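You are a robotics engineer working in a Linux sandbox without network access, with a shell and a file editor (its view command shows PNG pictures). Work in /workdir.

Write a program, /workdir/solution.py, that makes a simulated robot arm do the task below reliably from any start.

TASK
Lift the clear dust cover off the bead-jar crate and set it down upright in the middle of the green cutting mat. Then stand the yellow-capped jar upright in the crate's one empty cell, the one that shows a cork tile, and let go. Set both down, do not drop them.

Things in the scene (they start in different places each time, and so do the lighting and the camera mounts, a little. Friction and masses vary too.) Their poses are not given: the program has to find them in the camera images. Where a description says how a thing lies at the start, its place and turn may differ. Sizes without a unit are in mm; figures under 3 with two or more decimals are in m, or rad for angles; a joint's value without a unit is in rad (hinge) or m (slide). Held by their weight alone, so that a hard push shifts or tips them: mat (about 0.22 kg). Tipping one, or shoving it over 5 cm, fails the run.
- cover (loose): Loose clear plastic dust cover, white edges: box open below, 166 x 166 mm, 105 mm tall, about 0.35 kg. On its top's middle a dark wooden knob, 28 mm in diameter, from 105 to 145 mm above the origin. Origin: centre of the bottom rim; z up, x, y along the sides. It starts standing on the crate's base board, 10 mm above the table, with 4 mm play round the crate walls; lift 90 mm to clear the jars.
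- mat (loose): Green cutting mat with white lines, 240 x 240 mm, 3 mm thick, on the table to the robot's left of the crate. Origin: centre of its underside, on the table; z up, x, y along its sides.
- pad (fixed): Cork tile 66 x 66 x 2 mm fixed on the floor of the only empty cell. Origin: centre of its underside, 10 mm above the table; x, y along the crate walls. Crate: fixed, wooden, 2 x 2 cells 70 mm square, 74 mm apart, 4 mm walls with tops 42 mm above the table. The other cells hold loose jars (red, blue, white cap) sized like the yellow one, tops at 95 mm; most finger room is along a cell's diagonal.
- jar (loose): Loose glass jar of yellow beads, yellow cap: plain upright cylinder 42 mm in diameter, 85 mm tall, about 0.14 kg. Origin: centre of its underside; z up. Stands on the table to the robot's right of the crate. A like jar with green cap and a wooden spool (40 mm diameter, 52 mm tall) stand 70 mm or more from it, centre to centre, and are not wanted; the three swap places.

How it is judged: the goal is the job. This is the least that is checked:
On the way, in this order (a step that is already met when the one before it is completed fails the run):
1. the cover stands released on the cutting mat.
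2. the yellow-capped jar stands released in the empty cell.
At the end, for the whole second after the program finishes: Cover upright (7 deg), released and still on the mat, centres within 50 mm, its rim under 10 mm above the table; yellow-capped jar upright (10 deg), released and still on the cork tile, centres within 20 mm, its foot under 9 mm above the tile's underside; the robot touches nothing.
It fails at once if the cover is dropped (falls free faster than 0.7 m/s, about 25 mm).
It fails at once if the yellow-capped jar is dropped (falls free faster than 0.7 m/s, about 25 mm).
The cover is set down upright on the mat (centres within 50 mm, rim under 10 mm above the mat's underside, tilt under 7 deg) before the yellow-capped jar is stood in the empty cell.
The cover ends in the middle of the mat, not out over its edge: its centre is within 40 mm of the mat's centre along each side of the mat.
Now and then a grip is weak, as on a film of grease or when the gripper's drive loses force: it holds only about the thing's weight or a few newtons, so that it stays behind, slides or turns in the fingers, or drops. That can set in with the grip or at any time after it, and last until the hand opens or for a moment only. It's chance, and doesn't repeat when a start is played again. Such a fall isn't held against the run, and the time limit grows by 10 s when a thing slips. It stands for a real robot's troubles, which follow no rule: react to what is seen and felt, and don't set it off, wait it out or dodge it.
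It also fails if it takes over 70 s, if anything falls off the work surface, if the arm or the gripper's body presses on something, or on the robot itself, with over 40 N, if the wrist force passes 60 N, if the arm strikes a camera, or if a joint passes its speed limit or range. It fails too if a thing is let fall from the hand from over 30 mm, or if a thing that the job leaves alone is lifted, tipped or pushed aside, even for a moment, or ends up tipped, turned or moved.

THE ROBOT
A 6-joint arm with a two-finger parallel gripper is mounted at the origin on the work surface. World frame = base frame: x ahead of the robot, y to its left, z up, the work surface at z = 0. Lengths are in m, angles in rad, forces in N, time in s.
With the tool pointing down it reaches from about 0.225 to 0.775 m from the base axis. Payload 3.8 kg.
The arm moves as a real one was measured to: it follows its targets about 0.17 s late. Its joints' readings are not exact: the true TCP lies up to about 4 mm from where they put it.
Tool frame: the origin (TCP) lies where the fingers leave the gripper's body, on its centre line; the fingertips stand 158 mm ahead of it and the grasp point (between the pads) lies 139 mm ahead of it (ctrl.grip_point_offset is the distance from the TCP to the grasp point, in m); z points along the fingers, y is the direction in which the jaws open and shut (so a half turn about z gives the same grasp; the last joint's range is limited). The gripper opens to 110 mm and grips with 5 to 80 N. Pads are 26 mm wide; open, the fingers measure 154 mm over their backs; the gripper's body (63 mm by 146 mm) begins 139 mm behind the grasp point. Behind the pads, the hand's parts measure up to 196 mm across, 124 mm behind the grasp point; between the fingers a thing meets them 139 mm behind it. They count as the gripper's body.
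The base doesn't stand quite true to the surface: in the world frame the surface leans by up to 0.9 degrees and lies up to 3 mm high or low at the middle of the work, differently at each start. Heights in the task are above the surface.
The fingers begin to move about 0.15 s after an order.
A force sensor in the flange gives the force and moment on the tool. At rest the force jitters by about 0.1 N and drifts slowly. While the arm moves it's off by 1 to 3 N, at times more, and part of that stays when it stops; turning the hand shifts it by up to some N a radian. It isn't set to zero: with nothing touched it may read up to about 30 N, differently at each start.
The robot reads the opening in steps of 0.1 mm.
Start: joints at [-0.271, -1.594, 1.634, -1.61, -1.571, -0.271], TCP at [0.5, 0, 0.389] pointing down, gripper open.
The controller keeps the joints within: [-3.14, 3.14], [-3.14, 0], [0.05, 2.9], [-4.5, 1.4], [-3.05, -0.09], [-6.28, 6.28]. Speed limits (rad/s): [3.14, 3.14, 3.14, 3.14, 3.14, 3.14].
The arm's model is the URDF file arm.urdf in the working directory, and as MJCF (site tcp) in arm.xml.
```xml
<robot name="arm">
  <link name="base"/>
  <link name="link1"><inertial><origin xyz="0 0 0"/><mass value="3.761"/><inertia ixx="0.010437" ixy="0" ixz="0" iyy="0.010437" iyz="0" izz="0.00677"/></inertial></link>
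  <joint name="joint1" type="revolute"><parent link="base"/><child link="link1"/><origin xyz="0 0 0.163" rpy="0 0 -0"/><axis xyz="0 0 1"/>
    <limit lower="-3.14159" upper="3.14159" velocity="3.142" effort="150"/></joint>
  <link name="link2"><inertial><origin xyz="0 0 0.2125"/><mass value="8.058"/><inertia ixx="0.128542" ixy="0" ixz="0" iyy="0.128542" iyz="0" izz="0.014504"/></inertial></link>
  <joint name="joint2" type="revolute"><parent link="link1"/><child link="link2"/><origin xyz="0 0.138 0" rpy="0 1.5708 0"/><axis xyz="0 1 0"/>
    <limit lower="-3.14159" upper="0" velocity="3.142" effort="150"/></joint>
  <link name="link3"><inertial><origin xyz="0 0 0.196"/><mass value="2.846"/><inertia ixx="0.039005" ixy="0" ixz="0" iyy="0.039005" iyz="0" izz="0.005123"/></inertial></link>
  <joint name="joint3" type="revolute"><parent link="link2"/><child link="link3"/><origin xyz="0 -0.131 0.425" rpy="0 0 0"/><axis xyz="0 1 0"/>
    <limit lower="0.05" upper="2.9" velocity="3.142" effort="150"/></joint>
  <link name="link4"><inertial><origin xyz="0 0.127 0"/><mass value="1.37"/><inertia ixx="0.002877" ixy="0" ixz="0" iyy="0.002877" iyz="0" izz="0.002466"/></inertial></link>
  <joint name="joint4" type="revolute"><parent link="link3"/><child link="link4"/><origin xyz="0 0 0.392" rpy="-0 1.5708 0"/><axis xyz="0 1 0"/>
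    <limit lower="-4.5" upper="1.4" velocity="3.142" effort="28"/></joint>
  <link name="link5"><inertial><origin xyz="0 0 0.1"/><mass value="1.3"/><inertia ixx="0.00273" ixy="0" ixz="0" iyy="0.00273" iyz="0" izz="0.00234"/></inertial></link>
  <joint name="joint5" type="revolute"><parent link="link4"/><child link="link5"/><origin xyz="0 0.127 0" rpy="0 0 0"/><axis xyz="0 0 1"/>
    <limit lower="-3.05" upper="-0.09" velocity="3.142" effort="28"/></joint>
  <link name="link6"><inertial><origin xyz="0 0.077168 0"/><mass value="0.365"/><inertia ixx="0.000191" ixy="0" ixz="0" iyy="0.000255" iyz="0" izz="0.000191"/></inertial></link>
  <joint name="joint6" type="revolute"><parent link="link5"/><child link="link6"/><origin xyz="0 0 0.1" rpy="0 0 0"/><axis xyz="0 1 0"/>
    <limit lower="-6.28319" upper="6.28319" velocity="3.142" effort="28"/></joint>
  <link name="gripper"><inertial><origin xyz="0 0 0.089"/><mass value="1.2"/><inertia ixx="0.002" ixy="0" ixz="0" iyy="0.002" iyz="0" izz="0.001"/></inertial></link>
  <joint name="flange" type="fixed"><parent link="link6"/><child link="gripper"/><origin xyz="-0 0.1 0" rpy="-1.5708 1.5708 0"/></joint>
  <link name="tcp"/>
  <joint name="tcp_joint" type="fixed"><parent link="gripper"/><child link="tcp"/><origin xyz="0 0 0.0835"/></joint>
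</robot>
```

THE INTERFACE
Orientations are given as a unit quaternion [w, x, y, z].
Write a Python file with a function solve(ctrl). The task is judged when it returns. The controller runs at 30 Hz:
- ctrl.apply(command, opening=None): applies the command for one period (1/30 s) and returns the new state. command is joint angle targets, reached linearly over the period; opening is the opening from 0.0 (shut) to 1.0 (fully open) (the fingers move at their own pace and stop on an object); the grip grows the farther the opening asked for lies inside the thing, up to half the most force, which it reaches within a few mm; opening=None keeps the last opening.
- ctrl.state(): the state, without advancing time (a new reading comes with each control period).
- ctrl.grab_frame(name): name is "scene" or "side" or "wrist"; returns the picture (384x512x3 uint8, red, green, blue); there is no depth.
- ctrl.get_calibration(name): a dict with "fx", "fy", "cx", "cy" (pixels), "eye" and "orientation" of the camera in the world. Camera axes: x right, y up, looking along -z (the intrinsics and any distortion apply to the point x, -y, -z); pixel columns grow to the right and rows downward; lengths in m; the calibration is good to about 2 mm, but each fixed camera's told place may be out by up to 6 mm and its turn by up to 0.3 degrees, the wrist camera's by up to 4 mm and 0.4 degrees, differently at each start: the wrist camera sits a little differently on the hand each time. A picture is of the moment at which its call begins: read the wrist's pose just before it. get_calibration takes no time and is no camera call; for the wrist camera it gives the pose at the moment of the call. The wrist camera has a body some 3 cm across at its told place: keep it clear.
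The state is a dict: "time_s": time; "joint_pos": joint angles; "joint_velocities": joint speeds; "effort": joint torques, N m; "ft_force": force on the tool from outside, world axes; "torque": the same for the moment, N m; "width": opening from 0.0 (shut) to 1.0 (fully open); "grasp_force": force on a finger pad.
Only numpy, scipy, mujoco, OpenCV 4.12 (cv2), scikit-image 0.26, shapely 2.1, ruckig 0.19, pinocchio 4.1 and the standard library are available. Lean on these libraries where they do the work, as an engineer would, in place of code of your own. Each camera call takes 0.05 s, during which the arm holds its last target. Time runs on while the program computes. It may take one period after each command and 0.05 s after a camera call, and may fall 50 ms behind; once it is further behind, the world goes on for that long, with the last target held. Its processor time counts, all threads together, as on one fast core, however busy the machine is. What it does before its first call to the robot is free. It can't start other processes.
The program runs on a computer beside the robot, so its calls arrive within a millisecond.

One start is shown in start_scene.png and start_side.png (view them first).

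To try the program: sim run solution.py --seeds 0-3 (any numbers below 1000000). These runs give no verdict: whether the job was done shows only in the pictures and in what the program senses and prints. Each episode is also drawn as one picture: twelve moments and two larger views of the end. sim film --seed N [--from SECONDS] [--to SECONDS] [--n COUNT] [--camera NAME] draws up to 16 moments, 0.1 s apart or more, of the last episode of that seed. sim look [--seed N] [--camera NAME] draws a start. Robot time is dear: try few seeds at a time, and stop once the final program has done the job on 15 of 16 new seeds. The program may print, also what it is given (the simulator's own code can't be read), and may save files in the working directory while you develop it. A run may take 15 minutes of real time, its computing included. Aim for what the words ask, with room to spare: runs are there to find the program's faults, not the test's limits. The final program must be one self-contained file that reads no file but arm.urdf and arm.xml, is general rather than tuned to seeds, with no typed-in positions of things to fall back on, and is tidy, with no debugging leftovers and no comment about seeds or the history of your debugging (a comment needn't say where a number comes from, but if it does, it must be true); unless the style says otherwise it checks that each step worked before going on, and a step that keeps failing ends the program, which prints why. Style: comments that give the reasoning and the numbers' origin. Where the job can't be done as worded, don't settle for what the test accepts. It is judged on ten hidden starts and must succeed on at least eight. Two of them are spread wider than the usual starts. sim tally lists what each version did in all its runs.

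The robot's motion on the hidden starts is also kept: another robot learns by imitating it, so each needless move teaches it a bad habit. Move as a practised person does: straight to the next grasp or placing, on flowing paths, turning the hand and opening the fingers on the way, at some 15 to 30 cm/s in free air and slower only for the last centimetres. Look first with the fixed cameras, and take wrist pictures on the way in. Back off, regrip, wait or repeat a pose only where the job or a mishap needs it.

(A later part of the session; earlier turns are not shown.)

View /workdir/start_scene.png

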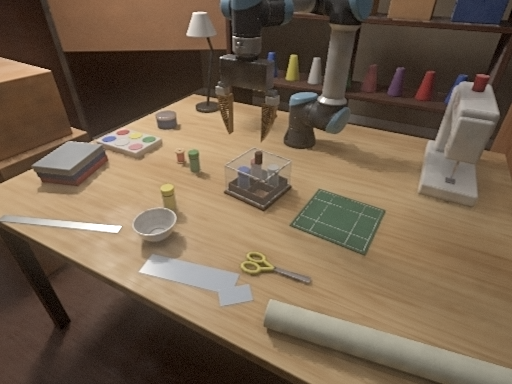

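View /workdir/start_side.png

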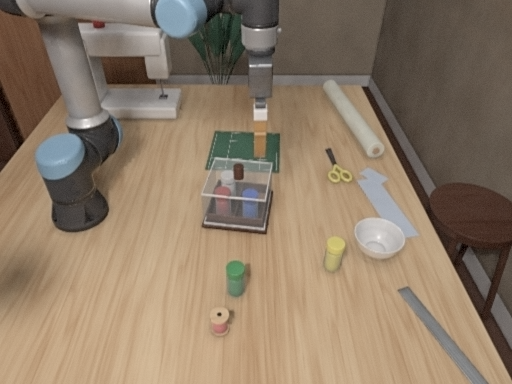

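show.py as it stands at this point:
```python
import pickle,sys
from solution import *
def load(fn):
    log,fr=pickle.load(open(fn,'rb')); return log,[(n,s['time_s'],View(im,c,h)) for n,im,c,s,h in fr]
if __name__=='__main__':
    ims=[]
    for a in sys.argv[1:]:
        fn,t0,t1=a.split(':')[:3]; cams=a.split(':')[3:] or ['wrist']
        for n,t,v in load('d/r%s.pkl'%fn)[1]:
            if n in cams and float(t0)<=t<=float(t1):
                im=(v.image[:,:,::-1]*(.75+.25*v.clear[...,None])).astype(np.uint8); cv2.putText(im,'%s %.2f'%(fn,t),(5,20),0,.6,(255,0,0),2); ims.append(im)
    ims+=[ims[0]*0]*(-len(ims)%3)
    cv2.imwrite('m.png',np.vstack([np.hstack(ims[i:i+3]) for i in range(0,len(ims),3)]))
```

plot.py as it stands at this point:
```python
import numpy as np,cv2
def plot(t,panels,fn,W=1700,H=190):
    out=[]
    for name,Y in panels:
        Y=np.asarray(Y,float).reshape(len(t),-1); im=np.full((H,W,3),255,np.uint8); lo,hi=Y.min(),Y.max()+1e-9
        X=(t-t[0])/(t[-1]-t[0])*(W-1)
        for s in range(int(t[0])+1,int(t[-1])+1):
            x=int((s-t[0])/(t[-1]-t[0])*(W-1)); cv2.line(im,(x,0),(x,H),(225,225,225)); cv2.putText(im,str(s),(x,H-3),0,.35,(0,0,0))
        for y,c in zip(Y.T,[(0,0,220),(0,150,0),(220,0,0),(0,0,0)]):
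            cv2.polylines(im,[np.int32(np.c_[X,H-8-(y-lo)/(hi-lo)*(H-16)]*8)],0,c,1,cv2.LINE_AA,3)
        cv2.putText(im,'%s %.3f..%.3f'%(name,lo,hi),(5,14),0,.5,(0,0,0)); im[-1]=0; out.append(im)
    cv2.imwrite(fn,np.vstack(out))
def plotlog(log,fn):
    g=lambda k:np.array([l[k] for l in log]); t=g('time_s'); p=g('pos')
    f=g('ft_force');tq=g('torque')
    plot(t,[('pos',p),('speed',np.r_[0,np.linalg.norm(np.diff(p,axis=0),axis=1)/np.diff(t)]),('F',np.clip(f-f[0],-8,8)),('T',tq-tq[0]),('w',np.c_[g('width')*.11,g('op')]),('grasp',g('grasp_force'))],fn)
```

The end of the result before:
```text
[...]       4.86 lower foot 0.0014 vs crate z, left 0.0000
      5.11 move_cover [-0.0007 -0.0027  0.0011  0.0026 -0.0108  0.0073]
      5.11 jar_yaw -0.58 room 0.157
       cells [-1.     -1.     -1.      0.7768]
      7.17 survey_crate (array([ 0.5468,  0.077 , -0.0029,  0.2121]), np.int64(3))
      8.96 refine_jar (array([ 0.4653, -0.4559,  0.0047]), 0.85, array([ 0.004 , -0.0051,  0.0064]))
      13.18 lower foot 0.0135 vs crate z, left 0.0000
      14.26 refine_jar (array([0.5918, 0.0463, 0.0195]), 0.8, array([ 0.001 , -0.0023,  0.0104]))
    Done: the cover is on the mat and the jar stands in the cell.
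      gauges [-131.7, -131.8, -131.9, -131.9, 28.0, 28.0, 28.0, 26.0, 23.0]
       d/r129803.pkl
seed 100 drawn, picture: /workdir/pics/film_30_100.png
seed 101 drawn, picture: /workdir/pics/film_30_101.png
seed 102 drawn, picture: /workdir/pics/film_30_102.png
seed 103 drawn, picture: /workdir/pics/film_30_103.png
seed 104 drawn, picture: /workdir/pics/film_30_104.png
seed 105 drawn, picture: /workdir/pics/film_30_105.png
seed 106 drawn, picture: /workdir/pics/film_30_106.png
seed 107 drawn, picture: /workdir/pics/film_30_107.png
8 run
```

```bash
cd /workdir; python show.py 128241:0:7 130390:2.5:3.8 126145:7.9:11; python -c "
import pickle;from plot import *
import numpy as np
np.set_printoptions(precision=4,suppress=True,linewidth=150)
plotlog(pickle.load(open('d/r128241.pkl','rb'))[0],'pl.png')
for k,a,b in ((128241,1.5,2.8),(128241,5.3,6.6)):
  log=pickle.load(open('d/r%d.pkl'%k,'rb'))[0]
  for l in log:
    if a<l['time_s']<b: print('%.2f tz %.4f'%(l['time_s'],l['tg'][2]),l['pos'],np.round(l['ft_force']-log[0]['ft_force'],1),'%.4f %.3f %.1f'%(l['width']*.11,l['op'],l['grasp_force']))
"
```

View /workdir/m.png

View /workdir/pl.png

```text
1.53 tz 0.1453 [ 0.5825 -0.0876  0.1467] [ 0.3 -0.2  0.1] 0.0724 0.019 0.0
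1.57 tz 0.1453 [ 0.5825 -0.0876  0.1463] [ 0.3 -0.3  0. ] 0.0650 0.019 0.0
1.60 tz 0.1453 [ 0.5825 -0.0877  0.1459] [ 0.6 -0.1  0.3] 0.0542 0.019 0.0
1.63 tz 0.1453 [ 0.5826 -0.0877  0.1457] [ 0.1 -0.5  0.3] 0.0419 0.019 0.0
1.67 tz 0.1453 [ 0.5826 -0.0875  0.1456] [0.1 1.7 1.4] 0.0306 0.019 0.7
1.70 tz 0.1453 [ 0.5826 -0.0874  0.1455] [-0.4  7.9  3.4] 0.0250 0.019 38.0
1.78 tz 0.1453 [ 0.5826 -0.0873  0.1455] [-1.3  3.4  3.2] 0.0250 0.019 40.0
1.82 tz 0.1456 [ 0.5826 -0.0873  0.1455] [-1.6  3.   3.3] 0.0250 0.019 40.0
1.85 tz 0.1463 [ 0.5826 -0.0873  0.1455] [-1.2  3.3  2.8] 0.0250 0.019 40.0
1.88 tz 0.1476 [ 0.5826 -0.0873  0.1455] [-0.2  2.2  0.1] 0.0242 0.019 36.7
1.92 tz 0.1499 [ 0.5826 -0.0873  0.1456] [ 0.3  2.  -2.6] 0.0247 0.019 21.8
1.95 tz 0.1530 [ 0.5825 -0.0873  0.1459] [ 0.   1.9 -2.7] 0.0250 0.019 18.8
1.98 tz 0.1570 [ 0.5824 -0.0873  0.1467] [-0.2  1.7 -2.4] 0.0250 0.019 18.1
2.02 tz 0.1619 [ 0.5824 -0.0873  0.148 ] [-0.3  1.8 -2.6] 0.0250 0.019 17.9
2.05 tz 0.1676 [ 0.5824 -0.0873  0.15  ] [-0.8  1.6 -2.9] 0.0248 0.019 17.9
2.08 tz 0.1741 [ 0.5823 -0.0873  0.1527] [ 0.1  1.4 -3.2] 0.0247 0.019 17.9
2.12 tz 0.1811 [ 0.5824 -0.0873  0.1562] [ 0.4  1.2 -2.7] 0.0245 0.019 17.9
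2.15 tz 0.1883 [ 0.5824 -0.0874  0.1604] [ 0.   2.  -3.2] 0.0241 0.019 17.9
2.18 tz 0.1957 [ 0.5825 -0.0874  0.1654] [ 0.8  1.9 -2.2] 0.0233 0.019 17.8
2.22 tz 0.2030 [ 0.5825 -0.0874  0.171 ] [ 0.5  1.8 -1.8] 0.0218 0.019 16.4
2.25 tz 0.2103 [ 0.5826 -0.0875  0.1771] [ 1.3 -0.4 -0.5] 0.0204 0.019 0.0
2.28 tz 0.2162 [ 0.5828 -0.0877  0.1837] [ 2.  -0.4  0.2] 0.0197 0.019 0.0
2.32 tz 0.2206 [ 0.5829 -0.0877  0.1904] [ 0.1 -2.2  0.5] 0.0193 0.019 0.0
2.35 tz 0.2235 [ 0.583  -0.0877  0.1971] [ 1.1 -1.1  0.8] 0.0192 0.019 0.0
2.38 tz 0.2250 [ 0.5831 -0.0876  0.2033] [ 0.6 -0.3  0.5] 0.0191 0.019 0.0
2.42 tz 0.2250 [ 0.5831 -0.0875  0.2089] [-0.8 -0.8  0.9] 0.0191 0.074 0.0
2.45 tz 0.2250 [ 0.5832 -0.0874  0.2134] [ 0.  -0.6  2.1] 0.0191 0.074 0.0
2.48 tz 0.2250 [ 0.5831 -0.0873  0.2169] [0.4 0.7 2. ] 0.0191 0.074 0.0
2.52 tz 0.2250 [ 0.5831 -0.0872  0.2194] [0.3 0.4 0.3] 0.0191 0.074 0.0
2.55 tz 0.2250 [ 0.583  -0.0871  0.2212] [0.4 0.2 0. ] 0.0206 0.074 0.0
2.58 tz 0.2250 [ 0.5829 -0.087   0.2224] [0.1 0.1 0.7] 0.0281 0.074 0.0
2.62 tz 0.2253 [ 0.5828 -0.087   0.2232] [0.2 0.8 0.4] 0.0388 0.074 0.0
2.65 tz 0.2260 [ 0.5827 -0.0869  0.2238] [-0.3  0.2 -0.1] 0.0512 0.074 0.0
2.68 tz 0.2274 [ 0.5826 -0.0869  0.2243] [ 0.7  0.  -0.1] 0.0625 0.074 0.0
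2.72 tz 0.2296 [ 0.5823 -0.0869  0.2247] [ 0.7 -0.4 -0.5] 0.0682 0.074 0.0
2.75 tz 0.2327 [ 0.5818 -0.0869  0.2253] [ 0.8 -0.  -0.2] 0.0711 0.074 0.0
2.78 tz 0.2367 [ 0.5809 -0.0869  0.2263] [ 1.   0.7 -0.3] 0.0726 0.074 0.0
5.32 tz 0.1455 [ 0.5817 -0.0907  0.1497] [ 0.1 -0.  -0.5] 0.0740 0.019 0.0
5.35 tz 0.1455 [ 0.5817 -0.0907  0.1484] [ 0.4 -0.5 -0.6] 0.0740 0.019 0.0
5.38 tz 0.1455 [ 0.5818 -0.0907  0.1475] [ 0.  -0.2 -0.6] 0.0740 0.019 0.0
5.42 tz 0.1455 [ 0.5818 -0.0907  0.1469] [-0.6 -0.3  0.1] 0.0724 0.019 0.0
5.45 tz 0.1455 [ 0.5818 -0.0907  0.1464] [-0.5 -0.1  0.1] 0.0650 0.019 0.0
5.48 tz 0.1455 [ 0.5818 -0.0907  0.1461] [0.1 0.1 0.4] 0.0542 0.019 0.0
5.52 tz 0.1455 [ 0.5818 -0.0907  0.1459] [-0.  -0.2  0.5] 0.0419 0.019 0.0
5.55 tz 0.1455 [ 0.5818 -0.0905  0.1458] [-0.5 16.   5.2] 0.0306 0.019 10.1
5.58 tz 0.1455 [ 0.5819 -0.0885  0.1456] [-1.5 26.2  8.1] 0.0250 0.019 23.7
5.62 tz 0.1455 [ 0.5819 -0.0881  0.1456] [-1.9 19.   6.9] 0.0237 0.019 40.0
5.70 tz 0.1455 [ 0.5819 -0.0881  0.1456] [-2.1 18.7  7. ] 0.0237 0.019 40.0
5.73 tz 0.1456 [ 0.5819 -0.0881  0.1456] [-2.1 18.5  7. ] 0.0237 0.019 40.0
5.77 tz 0.1456 [ 0.5819 -0.088   0.1456] [-1.8 17.1  6.9] 0.0237 0.019 40.0
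5.80 tz 0.1456 [ 0.5819 -0.0879  0.1457] [-2.  13.8  5.1] 0.0236 0.019 40.0
5.83 tz 0.1456 [ 0.5819 -0.0878  0.1457] [-1.7 10.6  4.2] 0.0236 0.019 40.0
5.92 tz 0.1457 [ 0.5819 -0.0876  0.1457] [-1.1  6.6  3.3] 0.0236 0.019 40.0
5.95 tz 0.1459 [ 0.5819 -0.0875  0.1457] [-1.   5.8  2.8] 0.0236 0.019 40.0
5.98 tz 0.1466 [ 0.5819 -0.0875  0.1457] [-1.1  5.4  2.3] 0.0236 0.019 40.0
6.02 tz 0.1480 [ 0.5819 -0.0875  0.1458] [-0.4  6.   0.4] 0.0236 0.019 40.0
6.05 tz 0.1500 [ 0.5818 -0.0877  0.1459] [ 0.7  6.2 -2.5] 0.0236 0.019 40.0
6.08 tz 0.1524 [ 0.5817 -0.0879  0.1462] [ 0.9  4.4 -4.3] 0.0236 0.019 40.0
6.12 tz 0.1550 [ 0.5816 -0.0883  0.1468] [ 0.4  3.9 -4.9] 0.0236 0.019 40.0
6.15 tz 0.1575 [ 0.5815 -0.0886  0.1479] [ 0.2  4.5 -4.2] 0.0236 0.019 40.0
6.18 tz 0.1598 [ 0.5815 -0.0889  0.1494] [ 0.4  4.9 -5. ] 0.0236 0.019 40.1
6.22 tz 0.1616 [ 0.5815 -0.0892  0.1511] [ 0.3  5.  -5.8] 0.0236 0.019 40.1
6.25 tz 0.1628 [ 0.5815 -0.0893  0.1531] [ 0.3  4.5 -4. ] 0.0236 0.019 40.1
6.28 tz 0.1633 [ 0.5816 -0.0895  0.1551] [-0.4  5.  -5.1] 0.0236 0.019 40.1
6.32 tz 0.1635 [ 0.5816 -0.0896  0.157 ] [ 0.1  5.2 -4.5] 0.0236 0.019 40.1
6.35 tz 0.1635 [ 0.5816 -0.0897  0.1586] [ 0.5  4.8 -4.3] 0.0236 0.019 40.1
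6.38 tz 0.1634 [ 0.5817 -0.0897  0.1599] [ 0.3  5.4 -4.3] 0.0236 0.019 40.1
6.42 tz 0.1630 [ 0.5817 -0.0897  0.1608] [ 0.4  5.5 -4.2] 0.0236 0.019 40.1
6.45 tz 0.1625 [ 0.5816 -0.0898  0.1614] [-0.1  5.1 -3.9] 0.0236 0.019 40.1
6.48 tz 0.1620 [ 0.5816 -0.0898  0.1618] [-0.2  4.8 -4.3] 0.0236 0.019 40.1
6.52 tz 0.1615 [ 0.5816 -0.0898  0.162 ] [ 0.3  4.5 -4.7] 0.0236 0.019 40.1
6.55 tz 0.1609 [ 0.5817 -0.0898  0.1619] [ 0.3  4.3 -3.5] 0.0236 0.019 40.1
6.58 tz 0.1604 [ 0.5817 -0.0899  0.1618] [-0.2  3.2 -2.3] 0.0236 0.019 40.2
```

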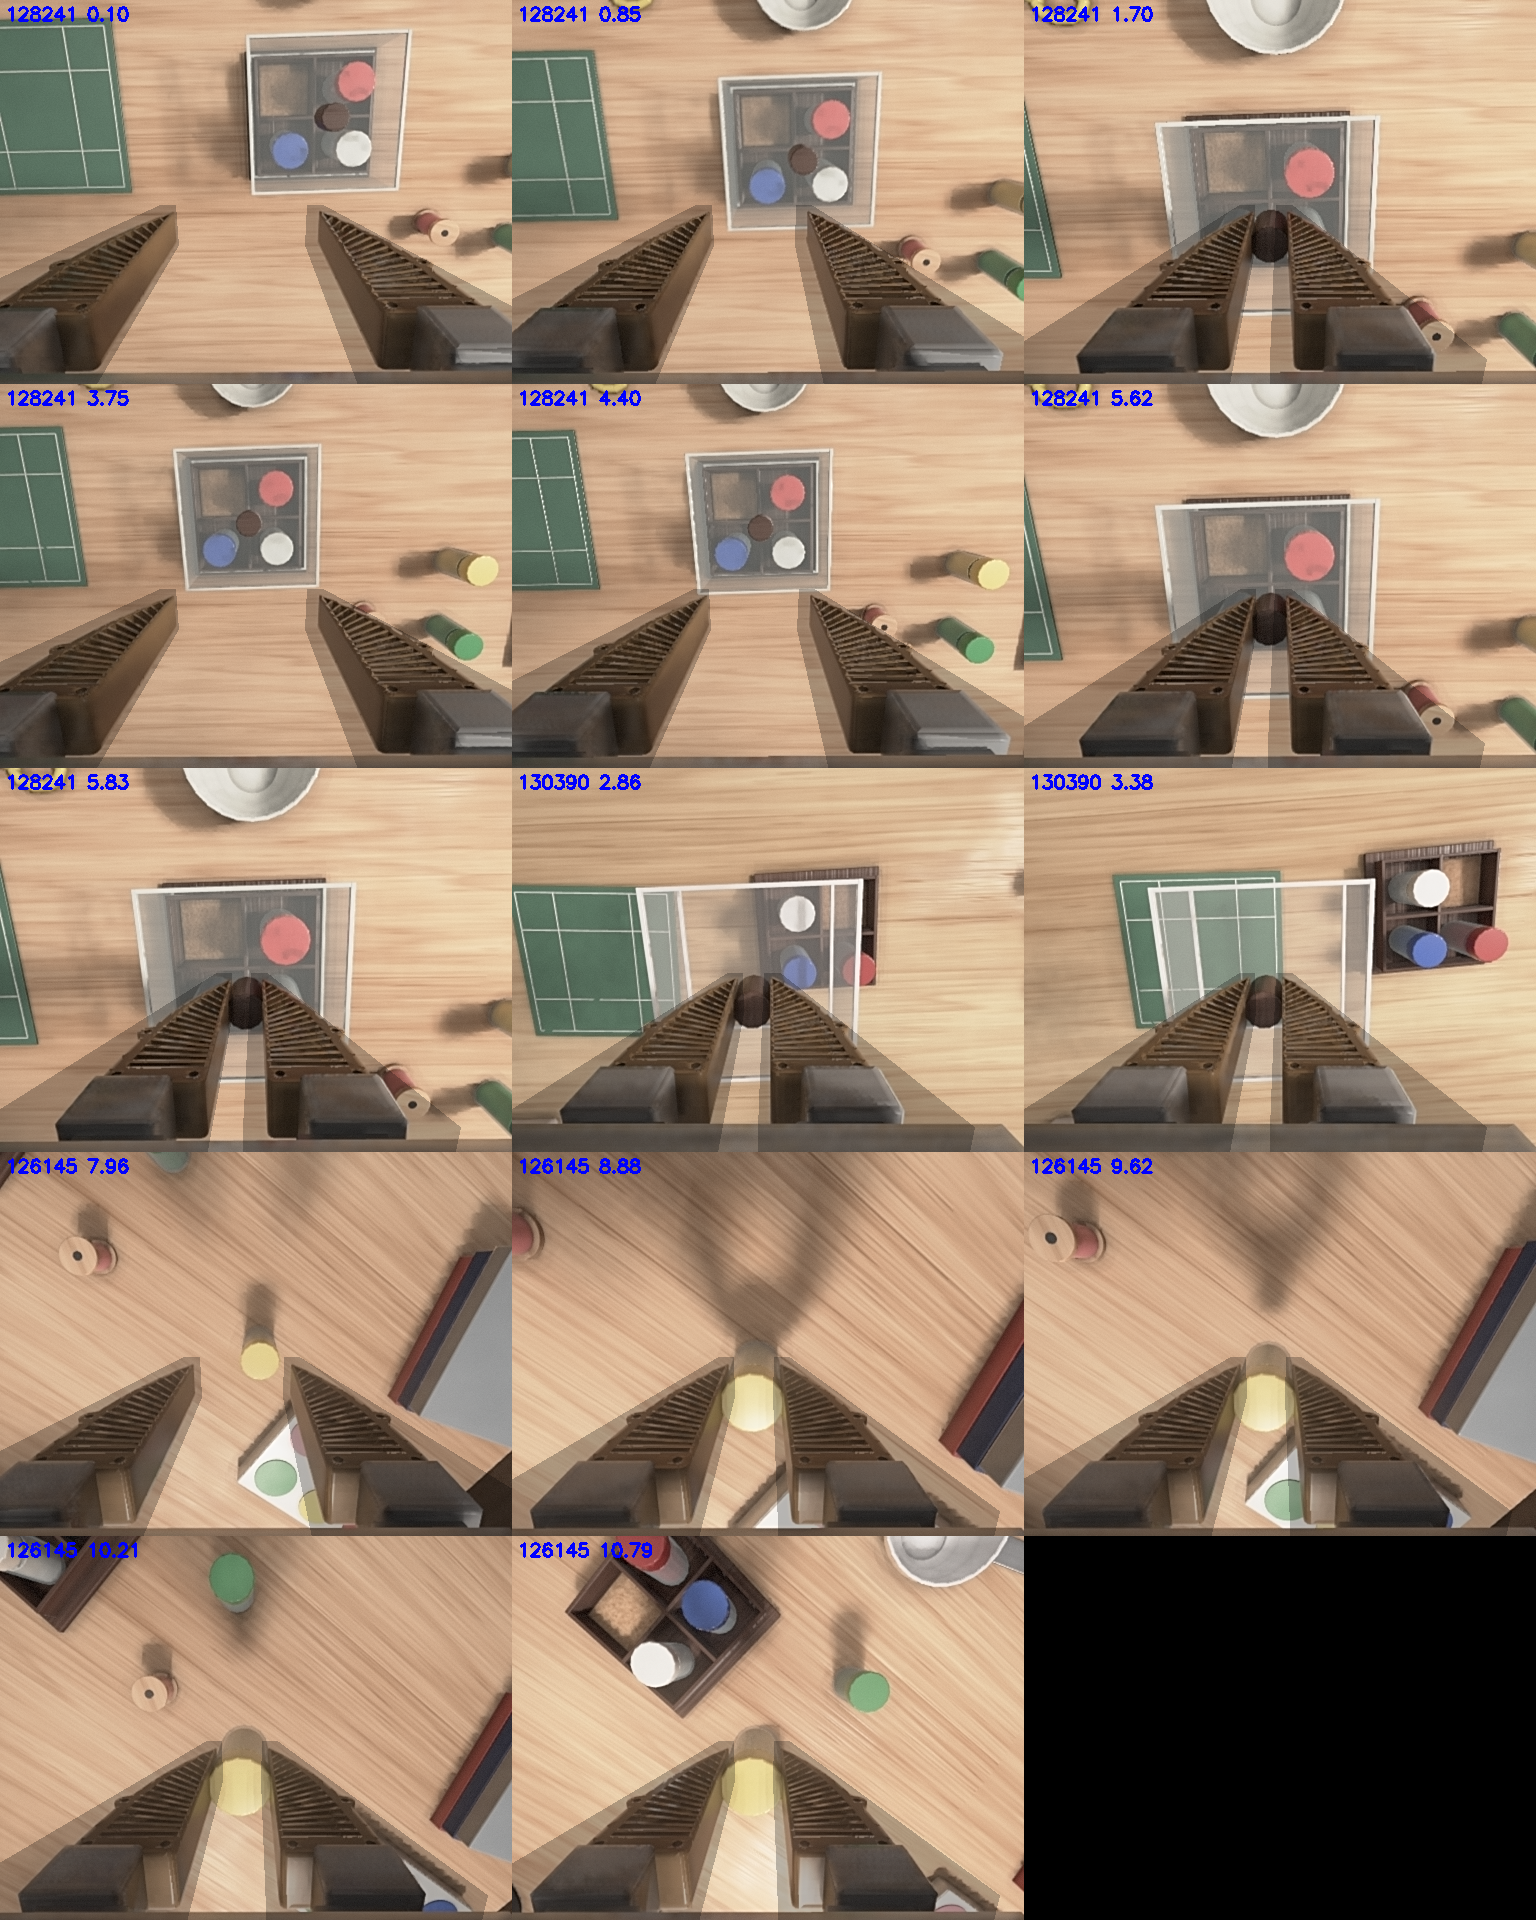

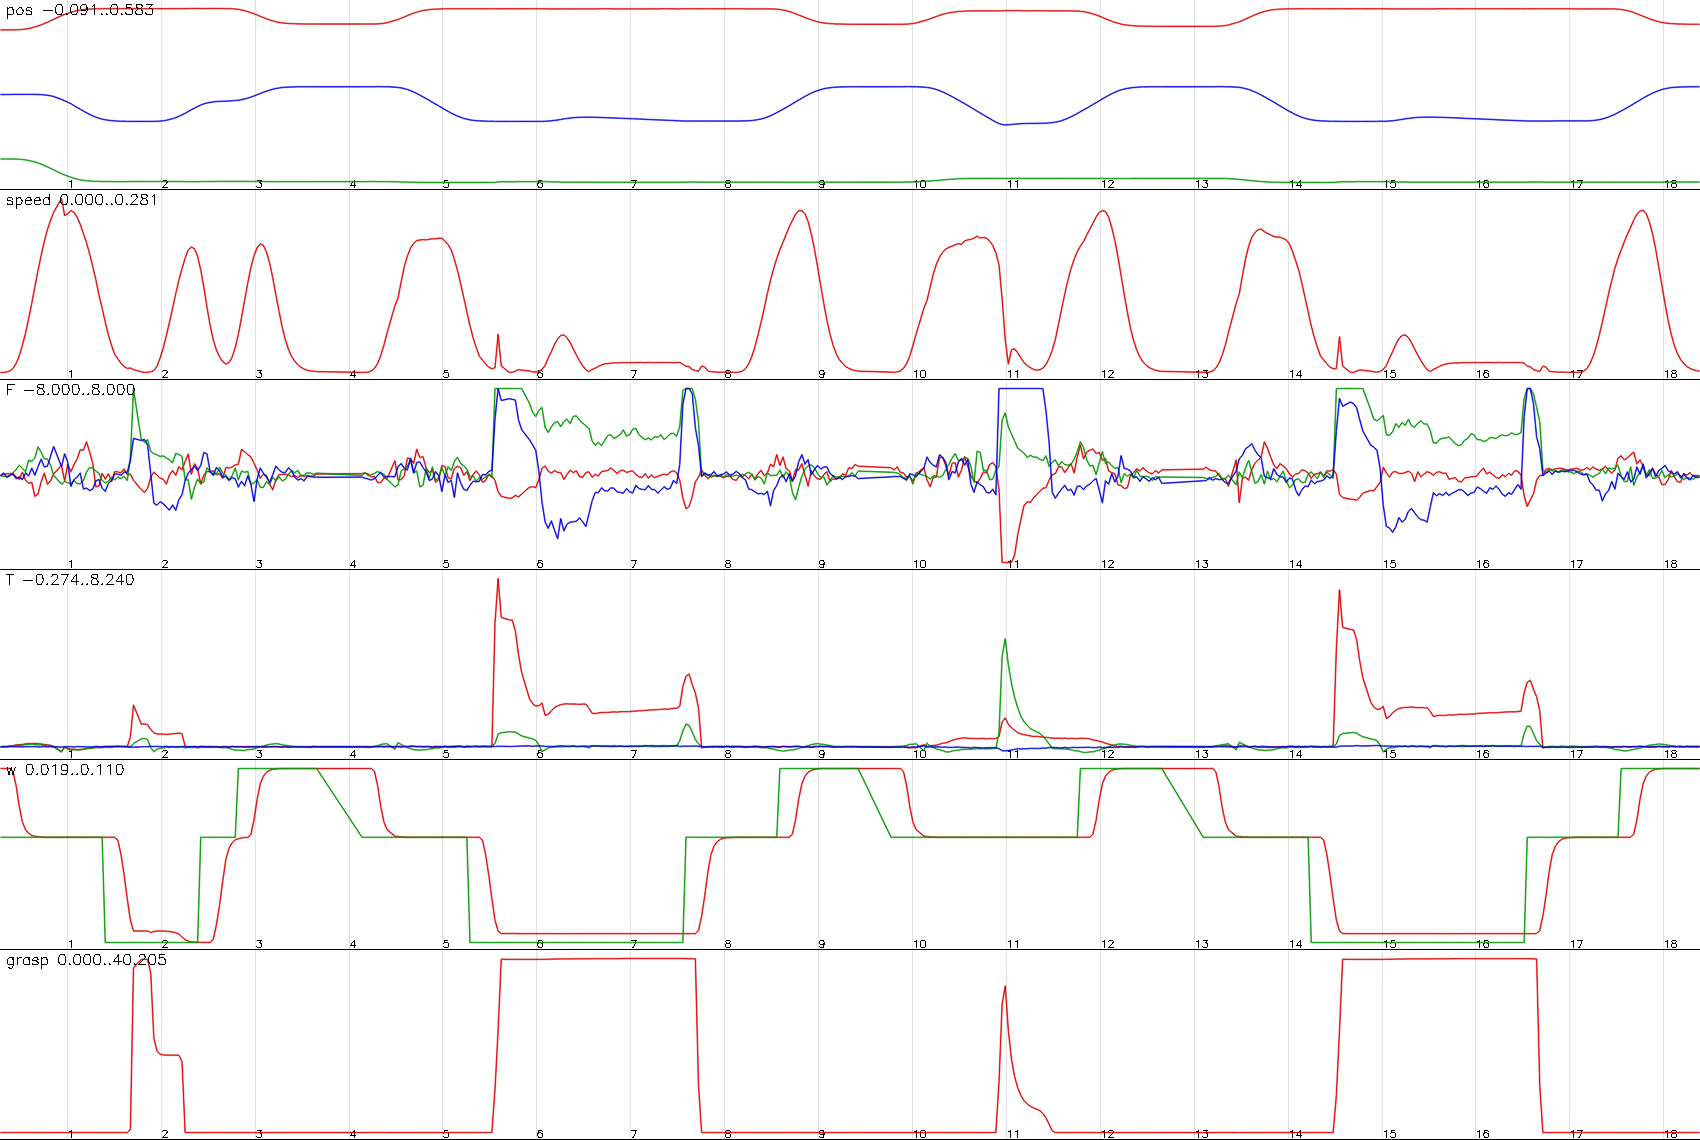

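```bash
cd /workdir; cat > t6.py <<'E'
from show import *
import glob
np.set_printoptions(precision=2,suppress=True,linewidth=220)
m=mujoco.MjModel.from_xml_path('arm.xml');d=mujoco.MjData(m)
def inhand(fn):
    log,fr=pickle.load(open(fn,'rb'))
    for n,im,c,s,h in fr:
        if n=='wrist' and s['grasp_force']>3:
            d.qpos[:]=s['joint_pos'];mujoco.mj_kinematics(m,d);ax=d.site('tcp').xmat.reshape(3,3)
            yield s,View(im,c,h).in_frame(d.site('tcp').xpos+.139*ax[:,2],ax@TOOL_DOWN)
if __name__=='__main__':
  for k in (126145,126871,129803,129199):
    for s,v in inhand('d/r%d.pkl'%k):
        if s['width']*.11<.033: continue
        h=np.arange(.04,-.012,-.004); P=np.outer(h,UP)+[-.021,0,0]; u,w=[v.at(t,P) for t in v.tint]
        print(k,'%.2f %.1f'%(s['time_s'],s['grasp_force']),'u',u,'v-u',w-u)
  log=pickle.load(open('d/r126871.pkl','rb'))[0]; print([round(l['grasp_force']) for l in log if 8.9<l['time_s']<12])
E
python t6.py
```

```text
126145 8.88 40.1 u [-0.03 -0.01  0.02  0.   -0.03 -0.13 -0.17 -0.17 -0.17 -0.17 -0.16 -0.16 -0.15] v-u [0.03 0.01 0.   0.01 0.05 0.09 0.07 0.07 0.08 0.09 0.1  0.11 0.13]
126145 9.62 40.0 u [-0.03 -0.03 -0.02 -0.01 -0.04 -0.13 -0.16 -0.16 -0.16 -0.15 -0.15 -0.14 -0.14] v-u [0.02 0.02 0.01 0.01 0.06 0.1  0.09 0.1  0.11 0.12 0.14 0.15 0.16]
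126145 10.21 40.0 u [-0.06 -0.07 -0.06 -0.05 -0.04 -0.11 -0.13 -0.13 -0.13 -0.13 -0.13 -0.12 -0.12] v-u [0.03 0.03 0.04 0.03 0.06 0.15 0.18 0.18 0.2  0.2  0.21 0.22 0.23]
126145 10.79 40.0 u [-0.04 -0.02 -0.02 -0.04 -0.06 -0.09 -0.1  -0.09 -0.09 -0.09 -0.09 -0.09 -0.09] v-u [0.02 0.02 0.02 0.03 0.07 0.16 0.19 0.2  0.21 0.21 0.22 0.22 0.22]
126145 11.38 40.0 u [-0.04 -0.03 -0.03 -0.02 -0.04 -0.06 -0.06 -0.06 -0.06 -0.06 -0.06 -0.06 -0.06] v-u [-0.    0.01  0.    0.01  0.04  0.14  0.19  0.2   0.2   0.21  0.21  0.21  0.22]
126871 8.88 40.0 u [ 0.    0.    0.   -0.   -0.02  0.02 -0.01 -0.01 -0.   -0.01 -0.01 -0.01 -0.01] v-u [0.   0.   0.   0.   0.02 0.19 0.19 0.19 0.21 0.2  0.21 0.22 0.25]
126871 9.62 40.0 u [-0.01 -0.01 -0.02 -0.02 -0.02  0.02 -0.01 -0.01 -0.01 -0.01 -0.01 -0.01 -0.01] v-u [0.01 0.01 0.01 0.   0.02 0.19 0.19 0.19 0.2  0.2  0.2  0.21 0.24]
126871 10.07 40.0 u [-0.   -0.01 -0.01 -0.01 -0.01 -0.01  0.03 -0.01 -0.01 -0.01 -0.    0.    0.  ] v-u [0.   0.01 0.   0.   0.   0.01 0.17 0.19 0.19 0.19 0.18 0.19 0.2 ]
126871 10.56 40.0 u [ 0.    0.01  0.01  0.    0.01 -0.02  0.02 -0.   -0.   -0.   -0.    0.    0.  ] v-u [-0.01 -0.01 -0.   -0.   -0.    0.01  0.15  0.18  0.18  0.19  0.18  0.18  0.19]
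126871 11.01 40.0 u [-0.   -0.01 -0.01 -0.   -0.01 -0.02  0.04  0.02  0.02  0.02  0.02  0.03  0.03] v-u [ 0.    0.    0.    0.   -0.    0.    0.13  0.15  0.15  0.15  0.15  0.15  0.15]
129803 9.79 40.4 u [ 0.02  0.01 -0.    0.01 -0.08 -0.07 -0.07 -0.07 -0.07 -0.07 -0.07 -0.07 -0.07] v-u [-0.01 -0.02 -0.    0.2   0.24  0.31  0.31  0.32  0.32  0.32  0.32  0.32  0.32]
129803 10.31 40.0 u [ 0.02  0.02  0.01  0.02 -0.07 -0.07 -0.06 -0.07 -0.07 -0.07 -0.07 -0.06 -0.07] v-u [-0.01 -0.01 -0.    0.2   0.23  0.31  0.32  0.32  0.32  0.31  0.31  0.31  0.32]
129803 10.93 40.0 u [ 0.   -0.01 -0.01 -0.   -0.08 -0.07 -0.07 -0.07 -0.07 -0.07 -0.07 -0.07 -0.07] v-u [0.   0.   0.01 0.16 0.24 0.32 0.32 0.32 0.32 0.32 0.32 0.32 0.32]
129803 11.57 40.0 u [-0.    0.03  0.01 -0.01 -0.06 -0.06 -0.06 -0.06 -0.06 -0.06 -0.06 -0.06 -0.06] v-u [-0.   -0.01 -0.    0.08  0.24  0.31  0.31  0.31  0.31  0.31  0.31  0.32  0.31]
129803 12.22 40.0 u [ 0.06  0.02 -0.01  0.05 -0.08 -0.06 -0.06 -0.06 -0.06 -0.06 -0.06 -0.06 -0.06] v-u [-0.19 -0.29 -0.36  0.13  0.21  0.3   0.3   0.3   0.3   0.3   0.3   0.3   0.3 ]
129199 8.68 40.0 u [-0.01 -0.01 -0.    0.   -0.01 -0.02 -0.03 -0.04 -0.03 -0.03 -0.04 -0.03 -0.04] v-u [ 0.01  0.01  0.01 -0.    0.03  0.17  0.26  0.27  0.26  0.26  0.26  0.26  0.25]
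129199 9.43 40.0 u [-0.01 -0.01 -0.01 -0.02 -0.02 -0.03 -0.03 -0.03 -0.03 -0.03 -0.03 -0.03 -0.03] v-u [0.   0.01 0.01 0.01 0.04 0.18 0.26 0.27 0.26 0.26 0.26 0.26 0.25]
129199 10.35 40.0 u [-0.04 -0.01 -0.01 -0.   -0.02 -0.03 -0.04 -0.04 -0.04 -0.04 -0.04 -0.04 -0.04] v-u [0.03 0.02 0.01 0.01 0.04 0.15 0.26 0.28 0.28 0.28 0.27 0.27 0.26]
129199 11.23 40.0 u [ 0.01  0.01  0.01  0.01  0.   -0.02 -0.03 -0.03 -0.03 -0.03 -0.03 -0.03 -0.02] v-u [ 0.   -0.   -0.    0.    0.02  0.15  0.27  0.28  0.29  0.28  0.28  0.28  0.28]
[40, 40, 40, 40, 40, 40, 40, 40, 40, 40, 40, 40, 40, 40, 40, 40, 40, 40, 40, 40, 40, 40, 30, 17, 15, 14, 14, 40, 40, 40, 40, 40, 40, 40, 40, 40, 40, 40, 40, 40, 40, 40, 40, 40, 40, 40, 40, 40, 40, 40, 40, 40, 40, 40, 40, 40, 40, 40, 40, 40, 40, 40, 40, 40, 40, 40, 40, 40, 40, 40, 40, 40, 40, 40, 40, 40, 40, 40, 40, 40, 40, 40, 40, 40, 40, 40]
```

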